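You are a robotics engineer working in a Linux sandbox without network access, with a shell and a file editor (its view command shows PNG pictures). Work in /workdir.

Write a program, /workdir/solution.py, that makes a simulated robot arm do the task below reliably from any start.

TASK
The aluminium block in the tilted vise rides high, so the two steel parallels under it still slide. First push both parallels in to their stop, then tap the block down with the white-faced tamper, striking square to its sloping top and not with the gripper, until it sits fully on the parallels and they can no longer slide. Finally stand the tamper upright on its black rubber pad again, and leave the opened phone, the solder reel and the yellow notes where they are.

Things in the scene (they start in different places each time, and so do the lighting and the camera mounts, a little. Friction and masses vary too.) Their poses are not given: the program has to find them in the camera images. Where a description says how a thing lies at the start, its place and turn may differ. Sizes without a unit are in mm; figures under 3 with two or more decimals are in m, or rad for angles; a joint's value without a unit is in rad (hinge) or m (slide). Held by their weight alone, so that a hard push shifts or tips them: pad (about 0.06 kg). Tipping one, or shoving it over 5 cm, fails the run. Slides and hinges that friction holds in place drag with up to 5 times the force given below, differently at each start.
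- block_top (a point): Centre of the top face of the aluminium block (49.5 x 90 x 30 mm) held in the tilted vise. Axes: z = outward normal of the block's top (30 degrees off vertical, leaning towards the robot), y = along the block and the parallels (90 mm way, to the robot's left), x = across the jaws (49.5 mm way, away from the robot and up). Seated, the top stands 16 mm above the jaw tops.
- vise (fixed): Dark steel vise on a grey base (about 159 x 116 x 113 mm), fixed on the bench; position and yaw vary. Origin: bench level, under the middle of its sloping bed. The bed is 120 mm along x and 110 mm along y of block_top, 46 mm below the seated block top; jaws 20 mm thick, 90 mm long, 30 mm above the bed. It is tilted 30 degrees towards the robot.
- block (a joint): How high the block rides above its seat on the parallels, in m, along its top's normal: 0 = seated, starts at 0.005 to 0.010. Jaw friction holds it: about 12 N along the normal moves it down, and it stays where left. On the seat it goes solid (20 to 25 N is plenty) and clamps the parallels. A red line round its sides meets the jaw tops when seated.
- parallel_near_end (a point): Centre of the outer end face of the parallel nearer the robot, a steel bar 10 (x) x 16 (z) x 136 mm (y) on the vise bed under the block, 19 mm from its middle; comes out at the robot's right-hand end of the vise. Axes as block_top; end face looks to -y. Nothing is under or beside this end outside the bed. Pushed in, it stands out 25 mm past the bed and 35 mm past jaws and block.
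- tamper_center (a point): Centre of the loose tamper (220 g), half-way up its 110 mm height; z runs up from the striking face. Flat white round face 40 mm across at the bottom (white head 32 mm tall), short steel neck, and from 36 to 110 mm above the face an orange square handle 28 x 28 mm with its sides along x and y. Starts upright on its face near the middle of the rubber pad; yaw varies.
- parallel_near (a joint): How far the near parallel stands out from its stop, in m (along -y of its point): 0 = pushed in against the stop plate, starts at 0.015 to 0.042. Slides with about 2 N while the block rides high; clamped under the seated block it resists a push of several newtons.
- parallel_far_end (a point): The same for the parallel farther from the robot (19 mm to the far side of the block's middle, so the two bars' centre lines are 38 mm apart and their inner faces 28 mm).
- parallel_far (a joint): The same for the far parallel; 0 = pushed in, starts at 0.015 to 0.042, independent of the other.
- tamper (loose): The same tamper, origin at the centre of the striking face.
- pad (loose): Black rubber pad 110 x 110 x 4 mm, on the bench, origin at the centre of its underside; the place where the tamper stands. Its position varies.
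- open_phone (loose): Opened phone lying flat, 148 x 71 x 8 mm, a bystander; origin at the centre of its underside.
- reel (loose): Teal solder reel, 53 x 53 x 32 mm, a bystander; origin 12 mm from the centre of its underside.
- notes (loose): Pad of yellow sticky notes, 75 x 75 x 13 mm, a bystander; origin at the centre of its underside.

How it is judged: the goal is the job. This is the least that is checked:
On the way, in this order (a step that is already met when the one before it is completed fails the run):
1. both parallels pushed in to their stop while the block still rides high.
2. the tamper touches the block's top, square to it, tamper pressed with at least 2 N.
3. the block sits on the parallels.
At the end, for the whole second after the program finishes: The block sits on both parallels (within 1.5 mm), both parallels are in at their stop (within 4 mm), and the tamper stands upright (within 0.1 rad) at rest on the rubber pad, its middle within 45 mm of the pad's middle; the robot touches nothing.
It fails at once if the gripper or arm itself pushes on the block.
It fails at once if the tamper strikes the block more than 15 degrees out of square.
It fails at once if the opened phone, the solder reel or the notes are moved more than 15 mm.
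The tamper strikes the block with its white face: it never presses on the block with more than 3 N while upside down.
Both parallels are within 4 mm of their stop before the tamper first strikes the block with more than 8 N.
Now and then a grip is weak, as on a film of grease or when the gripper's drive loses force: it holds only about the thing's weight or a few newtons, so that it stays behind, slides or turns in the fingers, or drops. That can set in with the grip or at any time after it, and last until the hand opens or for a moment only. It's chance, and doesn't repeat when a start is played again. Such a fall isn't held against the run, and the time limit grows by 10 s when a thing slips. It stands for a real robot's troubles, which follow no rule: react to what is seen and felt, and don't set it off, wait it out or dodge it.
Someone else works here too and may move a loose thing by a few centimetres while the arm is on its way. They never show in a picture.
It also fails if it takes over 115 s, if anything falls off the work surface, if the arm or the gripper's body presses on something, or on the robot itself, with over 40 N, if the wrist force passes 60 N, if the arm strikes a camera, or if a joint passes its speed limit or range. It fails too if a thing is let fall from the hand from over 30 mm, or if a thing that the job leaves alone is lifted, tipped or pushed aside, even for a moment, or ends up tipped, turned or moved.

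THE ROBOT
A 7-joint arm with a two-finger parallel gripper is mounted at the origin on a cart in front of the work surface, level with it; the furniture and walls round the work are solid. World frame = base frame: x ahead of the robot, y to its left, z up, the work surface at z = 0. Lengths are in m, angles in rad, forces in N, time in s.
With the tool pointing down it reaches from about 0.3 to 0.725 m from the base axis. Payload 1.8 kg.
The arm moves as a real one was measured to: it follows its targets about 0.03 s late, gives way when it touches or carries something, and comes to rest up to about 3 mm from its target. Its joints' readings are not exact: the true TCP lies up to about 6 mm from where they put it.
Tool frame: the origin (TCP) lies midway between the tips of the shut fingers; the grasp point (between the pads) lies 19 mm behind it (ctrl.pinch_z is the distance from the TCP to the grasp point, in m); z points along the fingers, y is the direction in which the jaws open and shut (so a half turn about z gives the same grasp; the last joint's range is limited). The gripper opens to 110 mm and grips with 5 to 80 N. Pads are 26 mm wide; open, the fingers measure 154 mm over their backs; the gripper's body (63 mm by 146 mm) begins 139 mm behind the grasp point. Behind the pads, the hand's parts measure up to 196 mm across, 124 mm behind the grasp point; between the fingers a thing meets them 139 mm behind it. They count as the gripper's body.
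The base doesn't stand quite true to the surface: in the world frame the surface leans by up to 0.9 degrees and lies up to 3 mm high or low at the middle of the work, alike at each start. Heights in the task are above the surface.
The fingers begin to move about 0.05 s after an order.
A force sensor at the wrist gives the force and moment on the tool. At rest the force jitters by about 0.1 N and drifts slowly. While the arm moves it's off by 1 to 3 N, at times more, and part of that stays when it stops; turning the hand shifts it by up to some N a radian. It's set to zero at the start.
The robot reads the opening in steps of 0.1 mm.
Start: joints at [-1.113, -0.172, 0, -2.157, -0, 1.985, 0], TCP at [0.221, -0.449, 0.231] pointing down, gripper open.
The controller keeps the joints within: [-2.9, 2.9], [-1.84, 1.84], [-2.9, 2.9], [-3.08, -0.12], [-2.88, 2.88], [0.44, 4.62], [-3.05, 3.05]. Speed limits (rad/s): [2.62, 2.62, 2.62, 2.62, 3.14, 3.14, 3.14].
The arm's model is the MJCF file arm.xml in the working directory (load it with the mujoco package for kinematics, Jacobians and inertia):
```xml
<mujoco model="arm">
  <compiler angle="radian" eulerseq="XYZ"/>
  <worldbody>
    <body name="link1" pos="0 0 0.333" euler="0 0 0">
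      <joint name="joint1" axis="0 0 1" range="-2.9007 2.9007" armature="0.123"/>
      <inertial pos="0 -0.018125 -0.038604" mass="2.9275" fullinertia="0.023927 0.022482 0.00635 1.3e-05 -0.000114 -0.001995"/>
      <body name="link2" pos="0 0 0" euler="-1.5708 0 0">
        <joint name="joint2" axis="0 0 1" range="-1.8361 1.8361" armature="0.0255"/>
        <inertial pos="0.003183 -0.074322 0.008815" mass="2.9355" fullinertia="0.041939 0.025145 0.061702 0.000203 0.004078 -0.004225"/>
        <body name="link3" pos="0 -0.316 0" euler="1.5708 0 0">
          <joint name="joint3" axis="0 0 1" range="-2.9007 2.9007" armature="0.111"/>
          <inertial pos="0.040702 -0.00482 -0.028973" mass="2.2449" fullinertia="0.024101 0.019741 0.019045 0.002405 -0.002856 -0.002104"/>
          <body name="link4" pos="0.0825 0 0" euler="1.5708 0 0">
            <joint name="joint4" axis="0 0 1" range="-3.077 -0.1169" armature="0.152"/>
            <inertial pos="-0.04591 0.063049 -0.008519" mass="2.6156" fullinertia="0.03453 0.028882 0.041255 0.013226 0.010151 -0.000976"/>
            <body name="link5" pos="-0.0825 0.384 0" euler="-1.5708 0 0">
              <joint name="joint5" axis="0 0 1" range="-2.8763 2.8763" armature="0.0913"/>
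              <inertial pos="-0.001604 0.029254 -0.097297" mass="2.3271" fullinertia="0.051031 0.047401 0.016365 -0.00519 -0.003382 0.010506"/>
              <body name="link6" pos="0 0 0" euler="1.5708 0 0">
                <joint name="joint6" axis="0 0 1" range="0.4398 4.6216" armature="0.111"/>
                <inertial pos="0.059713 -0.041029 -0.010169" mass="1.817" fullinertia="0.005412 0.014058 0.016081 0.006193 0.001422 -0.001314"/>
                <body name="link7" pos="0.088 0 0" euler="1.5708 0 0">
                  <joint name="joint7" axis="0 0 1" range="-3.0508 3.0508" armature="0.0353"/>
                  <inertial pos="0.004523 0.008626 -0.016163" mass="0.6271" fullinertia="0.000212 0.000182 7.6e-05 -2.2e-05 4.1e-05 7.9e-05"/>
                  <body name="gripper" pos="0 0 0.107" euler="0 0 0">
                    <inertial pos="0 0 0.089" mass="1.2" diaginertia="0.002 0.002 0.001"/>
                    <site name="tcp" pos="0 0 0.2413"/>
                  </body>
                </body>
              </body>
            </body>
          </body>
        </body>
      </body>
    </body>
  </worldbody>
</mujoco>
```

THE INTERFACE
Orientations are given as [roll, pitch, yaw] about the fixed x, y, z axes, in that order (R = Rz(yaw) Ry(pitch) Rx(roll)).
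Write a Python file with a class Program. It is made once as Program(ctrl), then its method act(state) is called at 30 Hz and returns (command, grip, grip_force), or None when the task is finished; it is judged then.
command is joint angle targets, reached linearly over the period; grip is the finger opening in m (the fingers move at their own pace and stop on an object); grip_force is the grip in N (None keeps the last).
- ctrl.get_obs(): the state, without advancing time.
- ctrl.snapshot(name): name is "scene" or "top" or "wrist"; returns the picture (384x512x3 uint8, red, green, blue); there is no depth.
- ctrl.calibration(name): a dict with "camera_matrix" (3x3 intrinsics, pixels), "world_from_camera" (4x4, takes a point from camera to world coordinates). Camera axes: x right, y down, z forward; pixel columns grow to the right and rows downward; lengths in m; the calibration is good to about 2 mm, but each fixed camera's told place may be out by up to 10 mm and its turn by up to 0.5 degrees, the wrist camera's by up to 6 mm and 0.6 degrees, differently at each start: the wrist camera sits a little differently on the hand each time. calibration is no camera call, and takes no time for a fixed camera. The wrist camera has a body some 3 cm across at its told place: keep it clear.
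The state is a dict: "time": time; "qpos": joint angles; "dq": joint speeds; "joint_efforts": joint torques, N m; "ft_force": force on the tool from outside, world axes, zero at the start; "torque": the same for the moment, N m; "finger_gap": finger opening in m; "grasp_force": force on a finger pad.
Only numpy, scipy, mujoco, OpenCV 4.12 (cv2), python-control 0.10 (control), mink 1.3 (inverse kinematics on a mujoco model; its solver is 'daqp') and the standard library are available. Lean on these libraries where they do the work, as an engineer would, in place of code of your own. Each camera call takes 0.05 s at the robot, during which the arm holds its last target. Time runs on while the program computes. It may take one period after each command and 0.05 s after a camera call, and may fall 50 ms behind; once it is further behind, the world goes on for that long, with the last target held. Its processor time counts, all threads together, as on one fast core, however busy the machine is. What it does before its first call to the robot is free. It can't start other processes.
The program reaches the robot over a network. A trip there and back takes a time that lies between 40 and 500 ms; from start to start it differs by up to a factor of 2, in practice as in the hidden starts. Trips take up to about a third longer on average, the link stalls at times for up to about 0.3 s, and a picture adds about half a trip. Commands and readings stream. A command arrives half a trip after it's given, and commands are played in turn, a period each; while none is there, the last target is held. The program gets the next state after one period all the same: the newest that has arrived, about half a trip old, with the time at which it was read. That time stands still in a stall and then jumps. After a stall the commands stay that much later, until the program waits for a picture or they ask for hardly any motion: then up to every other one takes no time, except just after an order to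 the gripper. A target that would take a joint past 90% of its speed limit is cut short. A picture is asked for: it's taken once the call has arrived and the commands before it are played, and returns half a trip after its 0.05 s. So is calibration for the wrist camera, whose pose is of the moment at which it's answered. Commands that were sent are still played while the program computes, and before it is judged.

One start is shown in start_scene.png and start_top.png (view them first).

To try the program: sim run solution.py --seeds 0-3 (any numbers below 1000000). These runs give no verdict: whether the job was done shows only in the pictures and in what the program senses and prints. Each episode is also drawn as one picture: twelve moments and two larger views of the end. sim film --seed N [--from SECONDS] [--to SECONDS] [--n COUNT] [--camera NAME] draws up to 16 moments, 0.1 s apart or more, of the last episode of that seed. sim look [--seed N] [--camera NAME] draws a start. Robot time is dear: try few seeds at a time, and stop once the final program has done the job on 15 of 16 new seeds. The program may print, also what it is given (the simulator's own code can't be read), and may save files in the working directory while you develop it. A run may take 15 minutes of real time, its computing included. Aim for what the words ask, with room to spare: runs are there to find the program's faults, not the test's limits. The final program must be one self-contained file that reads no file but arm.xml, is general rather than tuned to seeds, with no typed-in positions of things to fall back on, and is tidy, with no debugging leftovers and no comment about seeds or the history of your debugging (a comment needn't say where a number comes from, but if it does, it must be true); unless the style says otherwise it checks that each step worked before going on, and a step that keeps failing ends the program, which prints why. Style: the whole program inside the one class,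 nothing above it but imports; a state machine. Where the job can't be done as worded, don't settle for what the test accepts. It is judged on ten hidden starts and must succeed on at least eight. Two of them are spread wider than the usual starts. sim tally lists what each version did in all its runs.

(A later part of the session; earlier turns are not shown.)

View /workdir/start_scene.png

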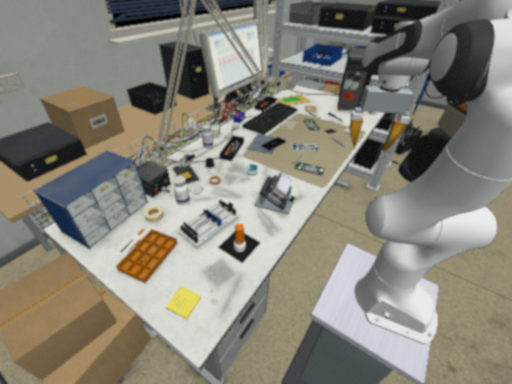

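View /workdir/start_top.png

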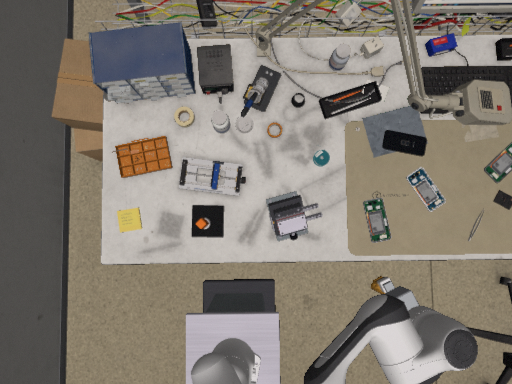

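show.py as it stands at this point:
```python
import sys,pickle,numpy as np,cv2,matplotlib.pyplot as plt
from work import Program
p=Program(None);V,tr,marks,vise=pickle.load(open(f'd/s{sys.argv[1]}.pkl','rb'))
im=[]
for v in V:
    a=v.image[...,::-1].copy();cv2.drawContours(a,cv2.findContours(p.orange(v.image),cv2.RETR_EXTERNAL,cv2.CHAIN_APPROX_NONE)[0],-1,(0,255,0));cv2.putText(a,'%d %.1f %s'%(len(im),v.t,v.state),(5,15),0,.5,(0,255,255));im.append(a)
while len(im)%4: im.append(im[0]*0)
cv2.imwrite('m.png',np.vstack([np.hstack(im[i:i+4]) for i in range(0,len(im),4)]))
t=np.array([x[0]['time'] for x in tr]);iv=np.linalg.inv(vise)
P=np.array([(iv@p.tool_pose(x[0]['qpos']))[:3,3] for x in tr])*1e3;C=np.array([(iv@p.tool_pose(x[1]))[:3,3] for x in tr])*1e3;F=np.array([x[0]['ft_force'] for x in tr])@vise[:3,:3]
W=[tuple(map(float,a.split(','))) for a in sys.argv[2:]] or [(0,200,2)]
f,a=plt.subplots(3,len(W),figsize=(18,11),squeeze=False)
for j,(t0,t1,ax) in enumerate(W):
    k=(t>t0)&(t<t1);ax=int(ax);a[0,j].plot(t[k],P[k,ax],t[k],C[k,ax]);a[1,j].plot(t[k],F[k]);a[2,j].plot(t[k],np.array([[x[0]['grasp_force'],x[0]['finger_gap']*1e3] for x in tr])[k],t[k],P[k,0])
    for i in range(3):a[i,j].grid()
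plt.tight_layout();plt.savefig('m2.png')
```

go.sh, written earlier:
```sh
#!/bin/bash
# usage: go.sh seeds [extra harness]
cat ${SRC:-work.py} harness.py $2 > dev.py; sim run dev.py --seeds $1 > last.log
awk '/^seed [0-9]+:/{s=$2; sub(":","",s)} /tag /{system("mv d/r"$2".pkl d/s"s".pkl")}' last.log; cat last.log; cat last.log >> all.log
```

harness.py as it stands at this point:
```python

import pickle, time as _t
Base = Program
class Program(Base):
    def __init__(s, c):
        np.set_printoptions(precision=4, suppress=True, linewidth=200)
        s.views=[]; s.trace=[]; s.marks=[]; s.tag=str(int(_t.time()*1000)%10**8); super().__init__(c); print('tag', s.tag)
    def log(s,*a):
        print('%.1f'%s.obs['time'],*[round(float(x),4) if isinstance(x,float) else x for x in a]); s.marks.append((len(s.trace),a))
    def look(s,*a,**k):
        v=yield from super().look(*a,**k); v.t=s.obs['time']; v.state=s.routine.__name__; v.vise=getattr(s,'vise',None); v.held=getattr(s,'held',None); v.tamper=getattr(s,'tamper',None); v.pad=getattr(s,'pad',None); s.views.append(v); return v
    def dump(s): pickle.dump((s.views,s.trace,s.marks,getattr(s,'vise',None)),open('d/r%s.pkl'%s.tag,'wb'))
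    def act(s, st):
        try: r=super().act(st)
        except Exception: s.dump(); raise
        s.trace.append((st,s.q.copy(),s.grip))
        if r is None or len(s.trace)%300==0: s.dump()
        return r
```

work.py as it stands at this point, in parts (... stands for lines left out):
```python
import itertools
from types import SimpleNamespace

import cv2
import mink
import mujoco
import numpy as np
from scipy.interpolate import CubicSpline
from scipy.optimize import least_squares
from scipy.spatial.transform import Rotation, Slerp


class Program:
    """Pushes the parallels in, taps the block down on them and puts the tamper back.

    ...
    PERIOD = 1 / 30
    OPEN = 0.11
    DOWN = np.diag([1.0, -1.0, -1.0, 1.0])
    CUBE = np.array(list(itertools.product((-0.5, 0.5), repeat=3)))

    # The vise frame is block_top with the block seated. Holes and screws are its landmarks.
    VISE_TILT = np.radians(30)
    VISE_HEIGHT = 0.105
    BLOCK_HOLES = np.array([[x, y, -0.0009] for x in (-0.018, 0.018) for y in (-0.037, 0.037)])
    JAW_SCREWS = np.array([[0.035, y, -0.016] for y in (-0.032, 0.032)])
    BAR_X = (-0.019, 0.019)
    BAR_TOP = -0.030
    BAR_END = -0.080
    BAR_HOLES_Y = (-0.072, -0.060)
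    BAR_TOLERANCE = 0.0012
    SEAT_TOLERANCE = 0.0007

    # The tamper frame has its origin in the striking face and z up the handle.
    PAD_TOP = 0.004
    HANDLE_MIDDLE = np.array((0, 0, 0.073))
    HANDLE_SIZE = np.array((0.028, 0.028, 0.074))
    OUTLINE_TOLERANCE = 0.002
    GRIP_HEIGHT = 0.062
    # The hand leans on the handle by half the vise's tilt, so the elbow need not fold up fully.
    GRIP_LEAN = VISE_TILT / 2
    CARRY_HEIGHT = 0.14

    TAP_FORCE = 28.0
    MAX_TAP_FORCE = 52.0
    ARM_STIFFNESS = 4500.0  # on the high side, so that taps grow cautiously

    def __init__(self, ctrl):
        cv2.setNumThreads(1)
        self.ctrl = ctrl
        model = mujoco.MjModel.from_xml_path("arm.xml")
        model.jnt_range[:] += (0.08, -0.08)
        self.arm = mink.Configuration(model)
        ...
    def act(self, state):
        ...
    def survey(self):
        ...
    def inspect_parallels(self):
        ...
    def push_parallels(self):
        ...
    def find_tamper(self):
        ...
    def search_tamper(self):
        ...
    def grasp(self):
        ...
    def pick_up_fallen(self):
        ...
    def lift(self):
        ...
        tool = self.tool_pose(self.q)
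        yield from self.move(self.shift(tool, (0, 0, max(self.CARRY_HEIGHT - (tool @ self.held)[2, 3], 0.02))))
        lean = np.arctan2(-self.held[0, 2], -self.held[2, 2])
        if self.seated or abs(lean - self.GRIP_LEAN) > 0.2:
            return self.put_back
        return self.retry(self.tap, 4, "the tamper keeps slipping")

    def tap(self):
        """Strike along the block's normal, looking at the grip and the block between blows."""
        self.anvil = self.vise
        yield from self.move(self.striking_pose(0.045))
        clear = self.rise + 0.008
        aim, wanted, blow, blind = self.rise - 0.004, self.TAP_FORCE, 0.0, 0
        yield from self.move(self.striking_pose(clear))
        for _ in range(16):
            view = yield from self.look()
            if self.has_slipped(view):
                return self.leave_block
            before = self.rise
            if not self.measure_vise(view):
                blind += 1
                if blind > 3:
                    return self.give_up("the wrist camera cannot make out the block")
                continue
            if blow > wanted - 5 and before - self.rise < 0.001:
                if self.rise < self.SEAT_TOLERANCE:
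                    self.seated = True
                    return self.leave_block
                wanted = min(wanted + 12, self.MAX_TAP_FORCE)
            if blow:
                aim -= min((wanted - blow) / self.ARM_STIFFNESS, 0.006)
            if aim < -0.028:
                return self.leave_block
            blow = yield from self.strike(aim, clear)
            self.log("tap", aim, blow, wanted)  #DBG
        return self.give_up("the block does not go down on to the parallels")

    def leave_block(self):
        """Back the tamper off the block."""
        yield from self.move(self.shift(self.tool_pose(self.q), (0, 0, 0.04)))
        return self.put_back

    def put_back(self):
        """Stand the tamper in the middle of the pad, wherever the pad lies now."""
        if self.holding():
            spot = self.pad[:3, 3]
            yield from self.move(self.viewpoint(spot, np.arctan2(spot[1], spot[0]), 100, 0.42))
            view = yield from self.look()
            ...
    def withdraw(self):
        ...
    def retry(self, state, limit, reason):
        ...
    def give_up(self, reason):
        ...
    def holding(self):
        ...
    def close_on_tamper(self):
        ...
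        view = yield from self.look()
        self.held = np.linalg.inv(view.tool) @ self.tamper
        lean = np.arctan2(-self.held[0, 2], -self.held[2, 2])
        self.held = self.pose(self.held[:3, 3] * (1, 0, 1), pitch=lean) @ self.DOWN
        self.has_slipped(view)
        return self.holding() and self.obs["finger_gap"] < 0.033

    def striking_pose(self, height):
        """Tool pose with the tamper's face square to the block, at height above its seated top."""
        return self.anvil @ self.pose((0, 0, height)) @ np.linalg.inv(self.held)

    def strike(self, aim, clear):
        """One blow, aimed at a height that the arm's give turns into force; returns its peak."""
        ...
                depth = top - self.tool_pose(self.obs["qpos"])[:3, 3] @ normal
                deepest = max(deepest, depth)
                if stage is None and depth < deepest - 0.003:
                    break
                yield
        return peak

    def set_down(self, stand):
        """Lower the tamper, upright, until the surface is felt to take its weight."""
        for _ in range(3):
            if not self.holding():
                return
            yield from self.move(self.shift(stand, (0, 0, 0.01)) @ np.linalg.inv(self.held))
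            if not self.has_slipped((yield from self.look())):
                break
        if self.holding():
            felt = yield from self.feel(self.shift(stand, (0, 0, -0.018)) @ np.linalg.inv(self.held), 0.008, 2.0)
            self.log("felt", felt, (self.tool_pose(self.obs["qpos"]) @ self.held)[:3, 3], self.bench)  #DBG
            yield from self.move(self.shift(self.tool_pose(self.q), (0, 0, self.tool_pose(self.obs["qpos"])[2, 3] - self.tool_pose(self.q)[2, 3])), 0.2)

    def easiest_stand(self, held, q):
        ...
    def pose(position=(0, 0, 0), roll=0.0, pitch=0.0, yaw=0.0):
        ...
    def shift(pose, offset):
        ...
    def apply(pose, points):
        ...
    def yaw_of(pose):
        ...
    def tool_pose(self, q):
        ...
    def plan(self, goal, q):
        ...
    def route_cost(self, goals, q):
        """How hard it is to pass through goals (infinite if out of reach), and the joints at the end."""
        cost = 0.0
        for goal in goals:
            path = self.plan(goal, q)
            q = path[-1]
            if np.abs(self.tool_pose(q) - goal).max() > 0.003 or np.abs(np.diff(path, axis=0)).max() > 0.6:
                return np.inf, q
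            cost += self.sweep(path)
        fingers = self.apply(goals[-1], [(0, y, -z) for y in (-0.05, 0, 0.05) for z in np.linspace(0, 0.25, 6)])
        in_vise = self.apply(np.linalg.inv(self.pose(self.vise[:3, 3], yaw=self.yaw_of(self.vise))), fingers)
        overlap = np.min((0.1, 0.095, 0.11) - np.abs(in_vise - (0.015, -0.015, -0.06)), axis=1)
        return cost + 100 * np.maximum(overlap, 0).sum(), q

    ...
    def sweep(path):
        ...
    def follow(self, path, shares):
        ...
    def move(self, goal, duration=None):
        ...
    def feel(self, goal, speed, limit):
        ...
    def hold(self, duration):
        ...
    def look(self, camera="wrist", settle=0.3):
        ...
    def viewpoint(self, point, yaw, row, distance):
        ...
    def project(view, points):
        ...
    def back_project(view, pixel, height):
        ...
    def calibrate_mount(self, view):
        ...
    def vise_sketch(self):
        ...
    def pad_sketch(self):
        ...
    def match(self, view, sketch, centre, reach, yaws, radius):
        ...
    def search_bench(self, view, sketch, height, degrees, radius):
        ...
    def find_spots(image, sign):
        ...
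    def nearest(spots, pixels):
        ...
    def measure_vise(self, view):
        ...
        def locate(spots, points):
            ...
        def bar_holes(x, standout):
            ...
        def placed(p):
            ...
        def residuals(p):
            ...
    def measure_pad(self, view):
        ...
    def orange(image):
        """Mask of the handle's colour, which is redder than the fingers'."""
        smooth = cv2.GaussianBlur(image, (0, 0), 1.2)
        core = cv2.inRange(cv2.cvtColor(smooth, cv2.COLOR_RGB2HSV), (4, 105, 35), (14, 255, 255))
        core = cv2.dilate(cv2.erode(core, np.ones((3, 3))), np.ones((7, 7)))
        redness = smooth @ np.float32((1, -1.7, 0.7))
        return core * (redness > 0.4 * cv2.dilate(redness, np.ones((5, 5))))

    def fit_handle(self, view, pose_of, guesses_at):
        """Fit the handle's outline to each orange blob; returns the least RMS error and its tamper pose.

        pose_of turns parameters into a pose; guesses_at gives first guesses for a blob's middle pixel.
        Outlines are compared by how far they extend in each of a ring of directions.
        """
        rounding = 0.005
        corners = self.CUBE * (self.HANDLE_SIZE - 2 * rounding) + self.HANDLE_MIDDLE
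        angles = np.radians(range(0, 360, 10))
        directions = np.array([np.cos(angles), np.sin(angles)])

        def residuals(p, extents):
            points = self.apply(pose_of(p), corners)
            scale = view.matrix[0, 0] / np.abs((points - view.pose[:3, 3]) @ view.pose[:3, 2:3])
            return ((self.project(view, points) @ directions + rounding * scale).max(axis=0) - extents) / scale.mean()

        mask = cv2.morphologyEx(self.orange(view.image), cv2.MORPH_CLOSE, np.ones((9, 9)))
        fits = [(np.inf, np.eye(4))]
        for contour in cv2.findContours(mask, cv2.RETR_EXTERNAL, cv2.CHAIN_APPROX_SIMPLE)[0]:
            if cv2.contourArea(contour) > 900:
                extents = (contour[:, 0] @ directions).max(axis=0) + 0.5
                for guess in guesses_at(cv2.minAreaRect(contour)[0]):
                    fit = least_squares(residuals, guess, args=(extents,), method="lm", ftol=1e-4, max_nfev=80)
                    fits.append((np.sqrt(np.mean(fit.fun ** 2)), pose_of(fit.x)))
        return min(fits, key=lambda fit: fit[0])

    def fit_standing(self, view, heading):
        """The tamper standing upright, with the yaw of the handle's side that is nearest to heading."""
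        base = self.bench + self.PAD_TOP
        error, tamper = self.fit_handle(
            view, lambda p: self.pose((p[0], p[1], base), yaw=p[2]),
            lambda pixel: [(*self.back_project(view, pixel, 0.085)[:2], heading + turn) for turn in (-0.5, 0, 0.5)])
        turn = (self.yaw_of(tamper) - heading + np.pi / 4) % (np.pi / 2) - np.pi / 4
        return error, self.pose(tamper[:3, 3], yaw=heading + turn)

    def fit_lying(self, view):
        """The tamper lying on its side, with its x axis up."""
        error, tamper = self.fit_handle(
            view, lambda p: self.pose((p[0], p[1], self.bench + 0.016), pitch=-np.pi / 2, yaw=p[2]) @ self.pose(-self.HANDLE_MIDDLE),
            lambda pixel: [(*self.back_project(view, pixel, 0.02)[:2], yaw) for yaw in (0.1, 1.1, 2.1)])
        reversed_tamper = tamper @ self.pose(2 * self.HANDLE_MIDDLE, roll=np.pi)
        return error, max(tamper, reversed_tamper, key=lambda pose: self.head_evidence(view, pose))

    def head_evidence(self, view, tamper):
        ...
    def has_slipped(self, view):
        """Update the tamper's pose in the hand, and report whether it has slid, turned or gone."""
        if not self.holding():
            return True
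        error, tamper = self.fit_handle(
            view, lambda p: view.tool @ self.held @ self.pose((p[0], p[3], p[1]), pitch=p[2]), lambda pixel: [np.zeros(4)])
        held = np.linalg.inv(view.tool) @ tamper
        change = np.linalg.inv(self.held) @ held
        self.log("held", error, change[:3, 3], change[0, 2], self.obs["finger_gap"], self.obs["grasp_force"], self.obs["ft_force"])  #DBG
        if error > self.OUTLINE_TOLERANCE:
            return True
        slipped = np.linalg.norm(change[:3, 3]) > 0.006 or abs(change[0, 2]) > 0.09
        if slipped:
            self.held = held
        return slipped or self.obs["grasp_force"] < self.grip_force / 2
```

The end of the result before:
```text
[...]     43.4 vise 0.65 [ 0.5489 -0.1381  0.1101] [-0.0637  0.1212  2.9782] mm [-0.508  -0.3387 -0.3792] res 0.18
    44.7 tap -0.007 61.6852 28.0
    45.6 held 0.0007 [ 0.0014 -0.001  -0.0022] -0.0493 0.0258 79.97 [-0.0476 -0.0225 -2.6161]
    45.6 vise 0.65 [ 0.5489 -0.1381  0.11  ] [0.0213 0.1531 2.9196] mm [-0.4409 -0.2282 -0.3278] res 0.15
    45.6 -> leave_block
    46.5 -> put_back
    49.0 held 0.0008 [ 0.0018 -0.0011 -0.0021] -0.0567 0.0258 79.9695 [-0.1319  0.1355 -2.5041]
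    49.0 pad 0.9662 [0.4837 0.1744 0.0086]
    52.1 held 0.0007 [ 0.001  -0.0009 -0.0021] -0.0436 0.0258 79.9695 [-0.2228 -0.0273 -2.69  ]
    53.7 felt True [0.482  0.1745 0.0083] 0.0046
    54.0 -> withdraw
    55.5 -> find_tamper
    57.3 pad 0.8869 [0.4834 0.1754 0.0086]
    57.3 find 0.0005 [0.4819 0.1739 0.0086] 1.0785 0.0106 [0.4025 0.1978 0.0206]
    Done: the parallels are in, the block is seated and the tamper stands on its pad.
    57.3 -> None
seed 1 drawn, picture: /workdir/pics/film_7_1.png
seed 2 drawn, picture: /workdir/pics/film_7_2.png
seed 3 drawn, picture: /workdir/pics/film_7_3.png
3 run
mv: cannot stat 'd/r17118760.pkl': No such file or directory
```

```bash
cd /workdir; sed -i "s/s.tag=str(int(_t.time()\*1000)%10\*\*8)/s.tag=__import__('os').urandom(4).hex()/" harness.py; ls d; python show.py 1 5,17,1 30,47,2 42,57,2
```

View /workdir/m.png

View /workdir/m2.png

```text
p1.pkl
poses.pkl
s0.pkl
s1.pkl
s2.pkl
start_0.pkl
start_1.pkl
```

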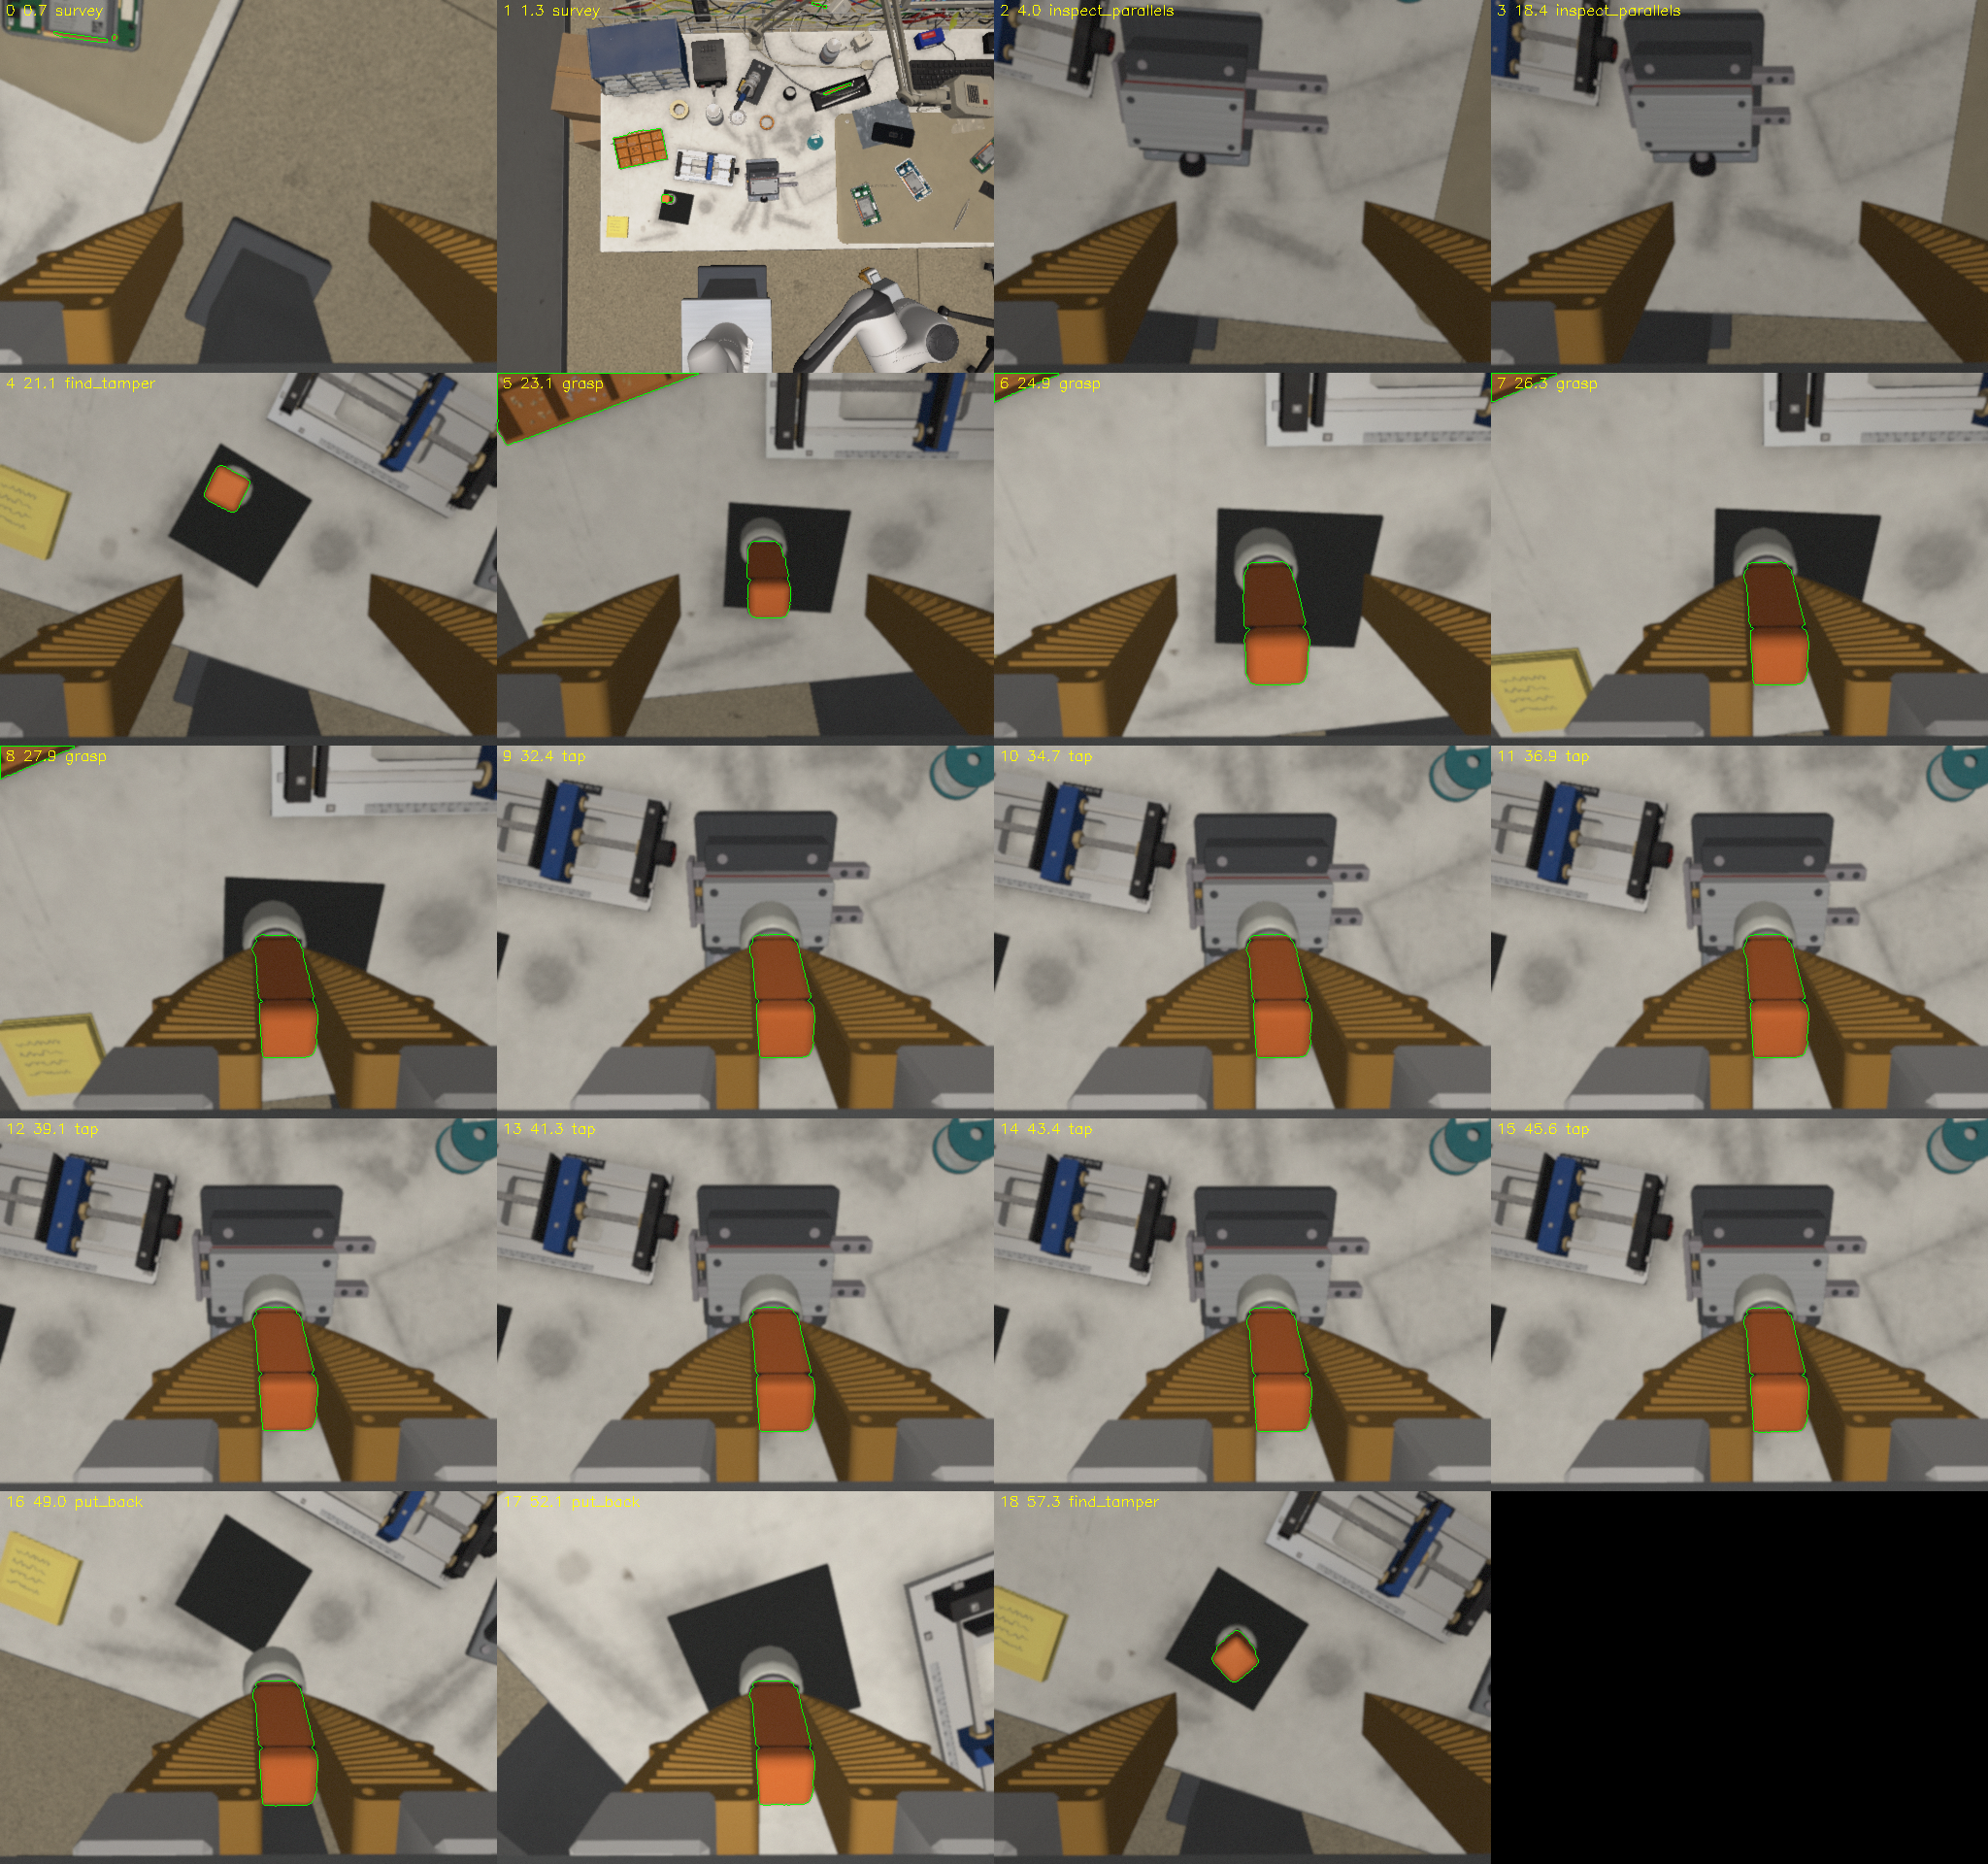

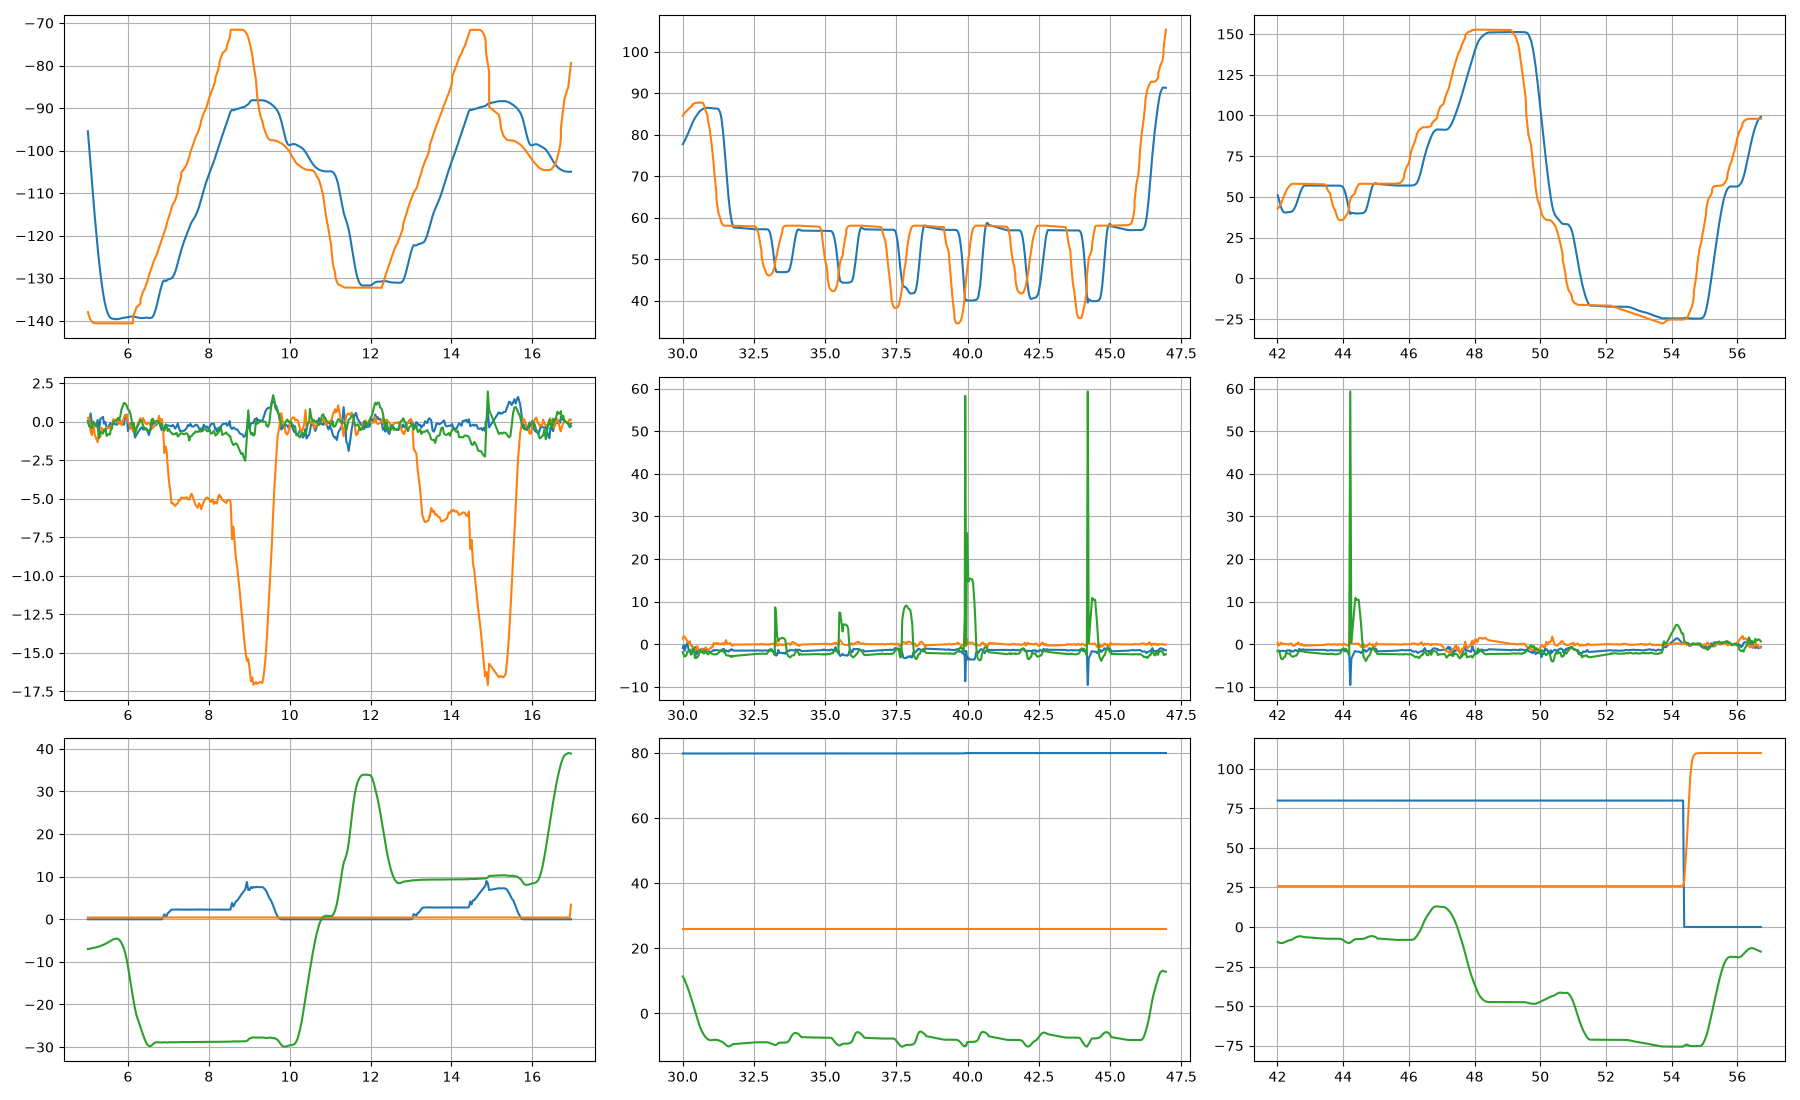

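```bash
cd /workdir; mv d/s1.pkl d/s3.pkl; cat > ed.py <<'E'
s=open('work.py').read()
def between(a,b,new):
    global s
    i=s.index(a);j=s.index(b,i) if b else len(s);s=s[:i]+new+s[j:]
def rep(a,b):
    global s
    assert s.count(a)==1,(s.count(a),a);s=s.replace(a,b)
def save(): open('work.py','w').write(s)
E
cat > edit2.py <<'E'
from ed import *
rep("-0.0009] for","-0.0013] for");rep("SEAT_TOLERANCE = 0.0007","SEAT_TOLERANCE = 0.0006")
rep("    MAX_TAP_FORCE = 52.0\n","    MAX_TAP_FORCE = 52.0\n    TAP_SPEED = 0.024  # mean over the downstroke\n")
rep("ARM_STIFFNESS = 4500.0","ARM_STIFFNESS = 4000.0")
between("    def tap(","    def leave_block",'''    def tap(self):
        """Strike along the block's normal, looking at the grip and the block between blows."""
        normal = self.vise[:3, 2]
        on_seat = self.vise @ self.pose((-0.002, 0, 0)) @ np.linalg.inv(self.held)
        clear, aim = self.rise + 0.008, self.rise - 0.006
        wanted, blow = self.TAP_FORCE, None
        yield from self.move(self.shift(on_seat, 0.045 * normal))
        if not self.holding():
            return self.withdraw
        yield from self.move(self.shift(on_seat, clear * normal))
        for _ in range(14):
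            view = yield from self.look()
            if self.has_slipped(view):
                return self.leave_block
            before = self.rise
            if not self.measure_vise(view):
                clear += 0.012
                if clear > 0.06:
                    return self.give_up("the wrist camera cannot make out the block")
                yield from self.move(self.shift(on_seat, clear * normal))
                continue
            if blow is not None:
                if blow > wanted - 6:
                    if self.rise < self.SEAT_TOLERANCE:
                        self.seated = True
                        return self.leave_block
                    if before - self.rise < 0.0015:
                        wanted = min(wanted + 12, self.MAX_TAP_FORCE)
                aim -= min((wanted - blow) / self.ARM_STIFFNESS, 0.005)
            if aim < -0.025:
                return self.leave_block
            blow = yield from self.strike(self.shift(on_seat, aim * normal), clear - aim)
            self.log("tap", aim, blow, wanted)  #DBG
        return self.give_up("the block does not go down on to the parallels")

''')
between("    def striking_pose","    def set_down",'''    def strike(self, goal, stroke):
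        """One blow, aimed past the surface so that the arm's give sets the force, which is returned."""
        normal, start, readings = self.vise[:3, 2], self.tool_pose(self.q), [self.obs]
        for _ in itertools.chain(self.move(goal, stroke / self.TAP_SPEED), self.move(start, 0.6)):
            yield
            readings.append(self.obs)
        # The readings come late: wait until they show the rebound.
        heights = [self.tool_pose(reading["qpos"])[:3, 3] @ normal for reading in readings]
        for _ in self.hold(1.5):
            if heights[-1] > min(heights) + 0.002:
                break
            yield
            readings.append(self.obs)
            heights.append(self.tool_pose(self.obs["qpos"])[:3, 3] @ normal)
        forces = {reading["time"]: (reading["ft_force"] - readings[0]["ft_force"]) @ normal for reading in readings}
        self.log("  raw", max(forces.values()))  #DBG
        return median_filter(list(forces.values()), 5).max()

''')
rep("from scipy.optimize","from scipy.ndimage import median_filter\nfrom scipy.optimize")
rep("cost += self.sweep(path)","cost += self.sweep(path) + 0.2 * np.abs(q - path[0]).sum()")
rep("def fit_handle(self, view, pose_of, guesses_at):","def fit_handle(self, view, pose_of, guesses_at, pull=0.0):")
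rep("a blob's middle pixel.\n","a blob's middle pixel;\n        pull draws each parameter towards zero.\n")
rep("            return ((self.project(view, points) @ directions + rounding * scale).max(axis=0) - extents) / scale.mean()",
"            misses = (self.project(view, points) @ directions + rounding * scale).max(axis=0) - extents\n            return np.r_[misses / scale.mean(), p * pull]")
between("        error, tamper = self.fit_handle(\n            view, lambda p: view.tool","        self.log(\"held\"",'''        pivot = self.pose((0, 0, self.GRIP_HEIGHT))
        error, tamper = self.fit_handle(
            view, lambda p: view.tool @ self.held @ pivot @ self.pose(p[:3], pitch=p[3]) @ np.linalg.inv(pivot),
            lambda pixel: [np.zeros(4)], pull=(1.0, 0, 0.1, 0.005))
        held = np.linalg.inv(view.tool) @ tamper
        change = np.linalg.inv(self.held @ pivot) @ held @ pivot
''')
save()
E
python edit2.py; cat > t3.py <<'E'
from work import *
import pickle,sys
np.set_printoptions(precision=4, suppress=True, linewidth=200)
Program.log=lambda s,*a:print(*a[:4])
p=Program(None);p.obs=dict(finger_gap=.026,grasp_force=80,ft_force=0)
for s in sys.argv[1:]:
  V,tr,marks,vise=pickle.load(open(f'd/s{s}.pkl','rb'))
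  for v in V:
    if v.held is not None: p.held=v.held;p.has_slipped(v)
E
python t3.py 2 3
cat > drop.py <<'E'

Base2 = Program
class Program(Base2):
    n=0
    def act(s, st):
        r=super().act(st)
        if r is not None and s.routine.__name__=='tap' or 0<s.n<60:
            s.n+=1
            if 22<s.n<34: return r[0],0.05,r[2]
        return r
E
./go.sh 1 drop.py
```

```text
held 0.0004985583946367305 [-0.0004 -0.0003 -0.0011] -0.032512238000222786
held 0.0005149597524479352 [-0.0003 -0.0003 -0.001 ] -0.03772499163453236
held 0.0005178564367826994 [-0.0003 -0.0003 -0.001 ] -0.03594471740623147
held 0.0005422068405493546 [-0.0003 -0.0003 -0.001 ] -0.033232242524006306
held 0.0005053574761833673 [-0.0004 -0.0003 -0.001 ] -0.035579457417665813
held 0.0005118006339635182 [-0.0005 -0.0004 -0.0012] -0.04185039703289912
held 0.0005525714534786066 [-0.0004 -0.0003 -0.0008] -0.042457056050227406
held 0.000502832554465374 [-0.0002 -0.0003 -0.0008] -0.03128156015027286
held 0.0007487774729626442 [-0.0002 -0.0008 -0.0008] -0.0159385372082132
held 0.0006946446318446483 [-0.0004 -0.0009 -0.0012] -0.019602962398125444
held 0.0007403208903212496 [-0.0003 -0.0008 -0.0009] -0.013149378434883473
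held 0.0007282137532893461 [-0.0003 -0.0008 -0.001 ] -0.015898055899436627
held 0.000682674993426621 [-0.0004 -0.0008 -0.001 ] -0.017534176954352738
held 0.0007140423592329457 [-0.0004 -0.0008 -0.0007] -0.02349531263008442
held 0.0006847954783887968 [-0.0005 -0.0009 -0.0009] -0.02637100553338419
held 0.000696400715130949 [-0.0004 -0.0008 -0.0006] -0.028544757355700924
held 0.0007304493214273228 [-0.0005 -0.0008 -0.0004] -0.034972615847060025
held 0.0006984372590094002 [-0.0004 -0.0007 -0.0004] -0.023226659190392365
seed 1: ran (50.18 s, 0.32 s of it while the program computed)
  peaks (forces smoothed over 0.04 s; joint_speed as a share of its limit): {'wrist_N': 18.51, 'joint_speed': 0.36}
  printed:
    tag a1ff351c
    0.5 mount [0.0028 0.0044 0.0003] 0.9783
    1.0 0.8635 [ 0.5165 -0.1574  0.105 ] 0.9555 [0.4678 0.2098 0.004 ]
    1.0 -> inspect_parallels
    3.5 vise 0.84 [ 0.524  -0.1733  0.1092] [ 0.0024  0.2582 15.6048] mm [ 8.0889 41.0436 34.4439] res 0.14
    3.5 -> push_parallels
    16.3 -> inspect_parallels
    18.2 vise 0.84 [ 0.524  -0.1734  0.1091] [ 0.1358  0.2696 15.5569] mm [8.1516 0.1289 0.0106] res 0.13
    18.2 -> find_tamper
    20.8 pad 0.934 [0.479  0.1972 0.0081]
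    20.8 find 0.0007 [0.4889 0.1775 0.0081] -0.3339 0.0095 [0.5152 0.2321 0.0201]
    20.8 -> grasp
    22.5 grasp 0.0006 [0.4882 0.1778 0.0081] -0.4687
    24.3 grasp 0.0004 [0.4879 0.1787 0.0081] -0.3918
    25.6 held 0.0005 [ 0.001  -0.0004  0.0015] 0.0005 0.0259 79.369 [ 0.6618  0.4407 -1.2058]
    27.1 held 0.0005 [ 0.0011 -0.0004  0.0017] 0.0031 0.0259 79.3693 [ 0.3985  0.0986 -2.1239]
    27.1 -> lift
    28.2 -> tap
    30.8 -> withdraw
    31.2 -> find_tamper
    33.4 pad 0.9637 [0.4791 0.1951 0.0081]
    33.4 find 0.0069 [0.5785 0.1006 0.0081] 0.1498 0.0023 [0.6586 0.1362 0.0201]
    33.4 -> search_tamper
    35.7 -> find_tamper
    38.5 pad 0.798 [0.4788 0.1962 0.0081]
    38.5 find 0.0107 [0.5946 0.1165 0.0081] 0.1413 0.0021 [0.5152 0.102  0.0201]
    38.5 -> search_tamper
    41.0 -> find_tamper
    43.6 pad 0.7977 [0.4788 0.1962 0.0081]
    43.6 find 0.0109 [0.5947 0.1164 0.0081] 0.1433 0.0023 [0.5154 0.1019 0.0201]
    43.6 -> search_tamper
    46.0 -> find_tamper
    48.7 pad 0.7975 [0.4788 0.1962 0.0081]
    48.7 find 0.0108 [0.5945 0.1163 0.0081] 0.1425 0.0022 [0.6596 0.1236 0.0201]
    Giving up: the tamper cannot be found.
    48.7 -> None
seed 1 drawn, picture: /workdir/pics/film_8_1.png
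1 run
```

```bash
cd /workdir; cp d/s1.pkl d/sdropA.pkl; cat > zoom.py <<'E'
import sys,pickle,numpy as np,cv2
from work import Program
p=Program(None);im=[]
for a in sys.argv[1:]:
    s,ks=a.split(':');V=pickle.load(open(f'd/s{s}.pkl','rb'))[0]
    for k in ks.split(','):
        v=V[int(k)] if '.' not in k else min(V,key=lambda v:abs(v.t-float(k)))
        a=cv2.resize(v.image[...,::-1],None,fx=1.75,fy=1.75,interpolation=cv2.INTER_CUBIC)
        for c in cv2.findContours(p.orange(v.image),0,1)[0]: c=(c[:,0]*1.75).astype(int);a[c[:,1],c[:,0]]=(0,255,0)
        cv2.putText(a,'%s %.1f %s'%(s,v.t,v.state),(5,15),0,.5,(0,255,255));im.append(a)
if len(im)%2: im.append(im[0]*0)
cv2.imwrite('m.png',np.vstack([np.hstack(im[i:i+2]) for i in range(0,len(im),2)]))
E
python zoom.py 1:8,9,10,11
```

View /workdir/m.png

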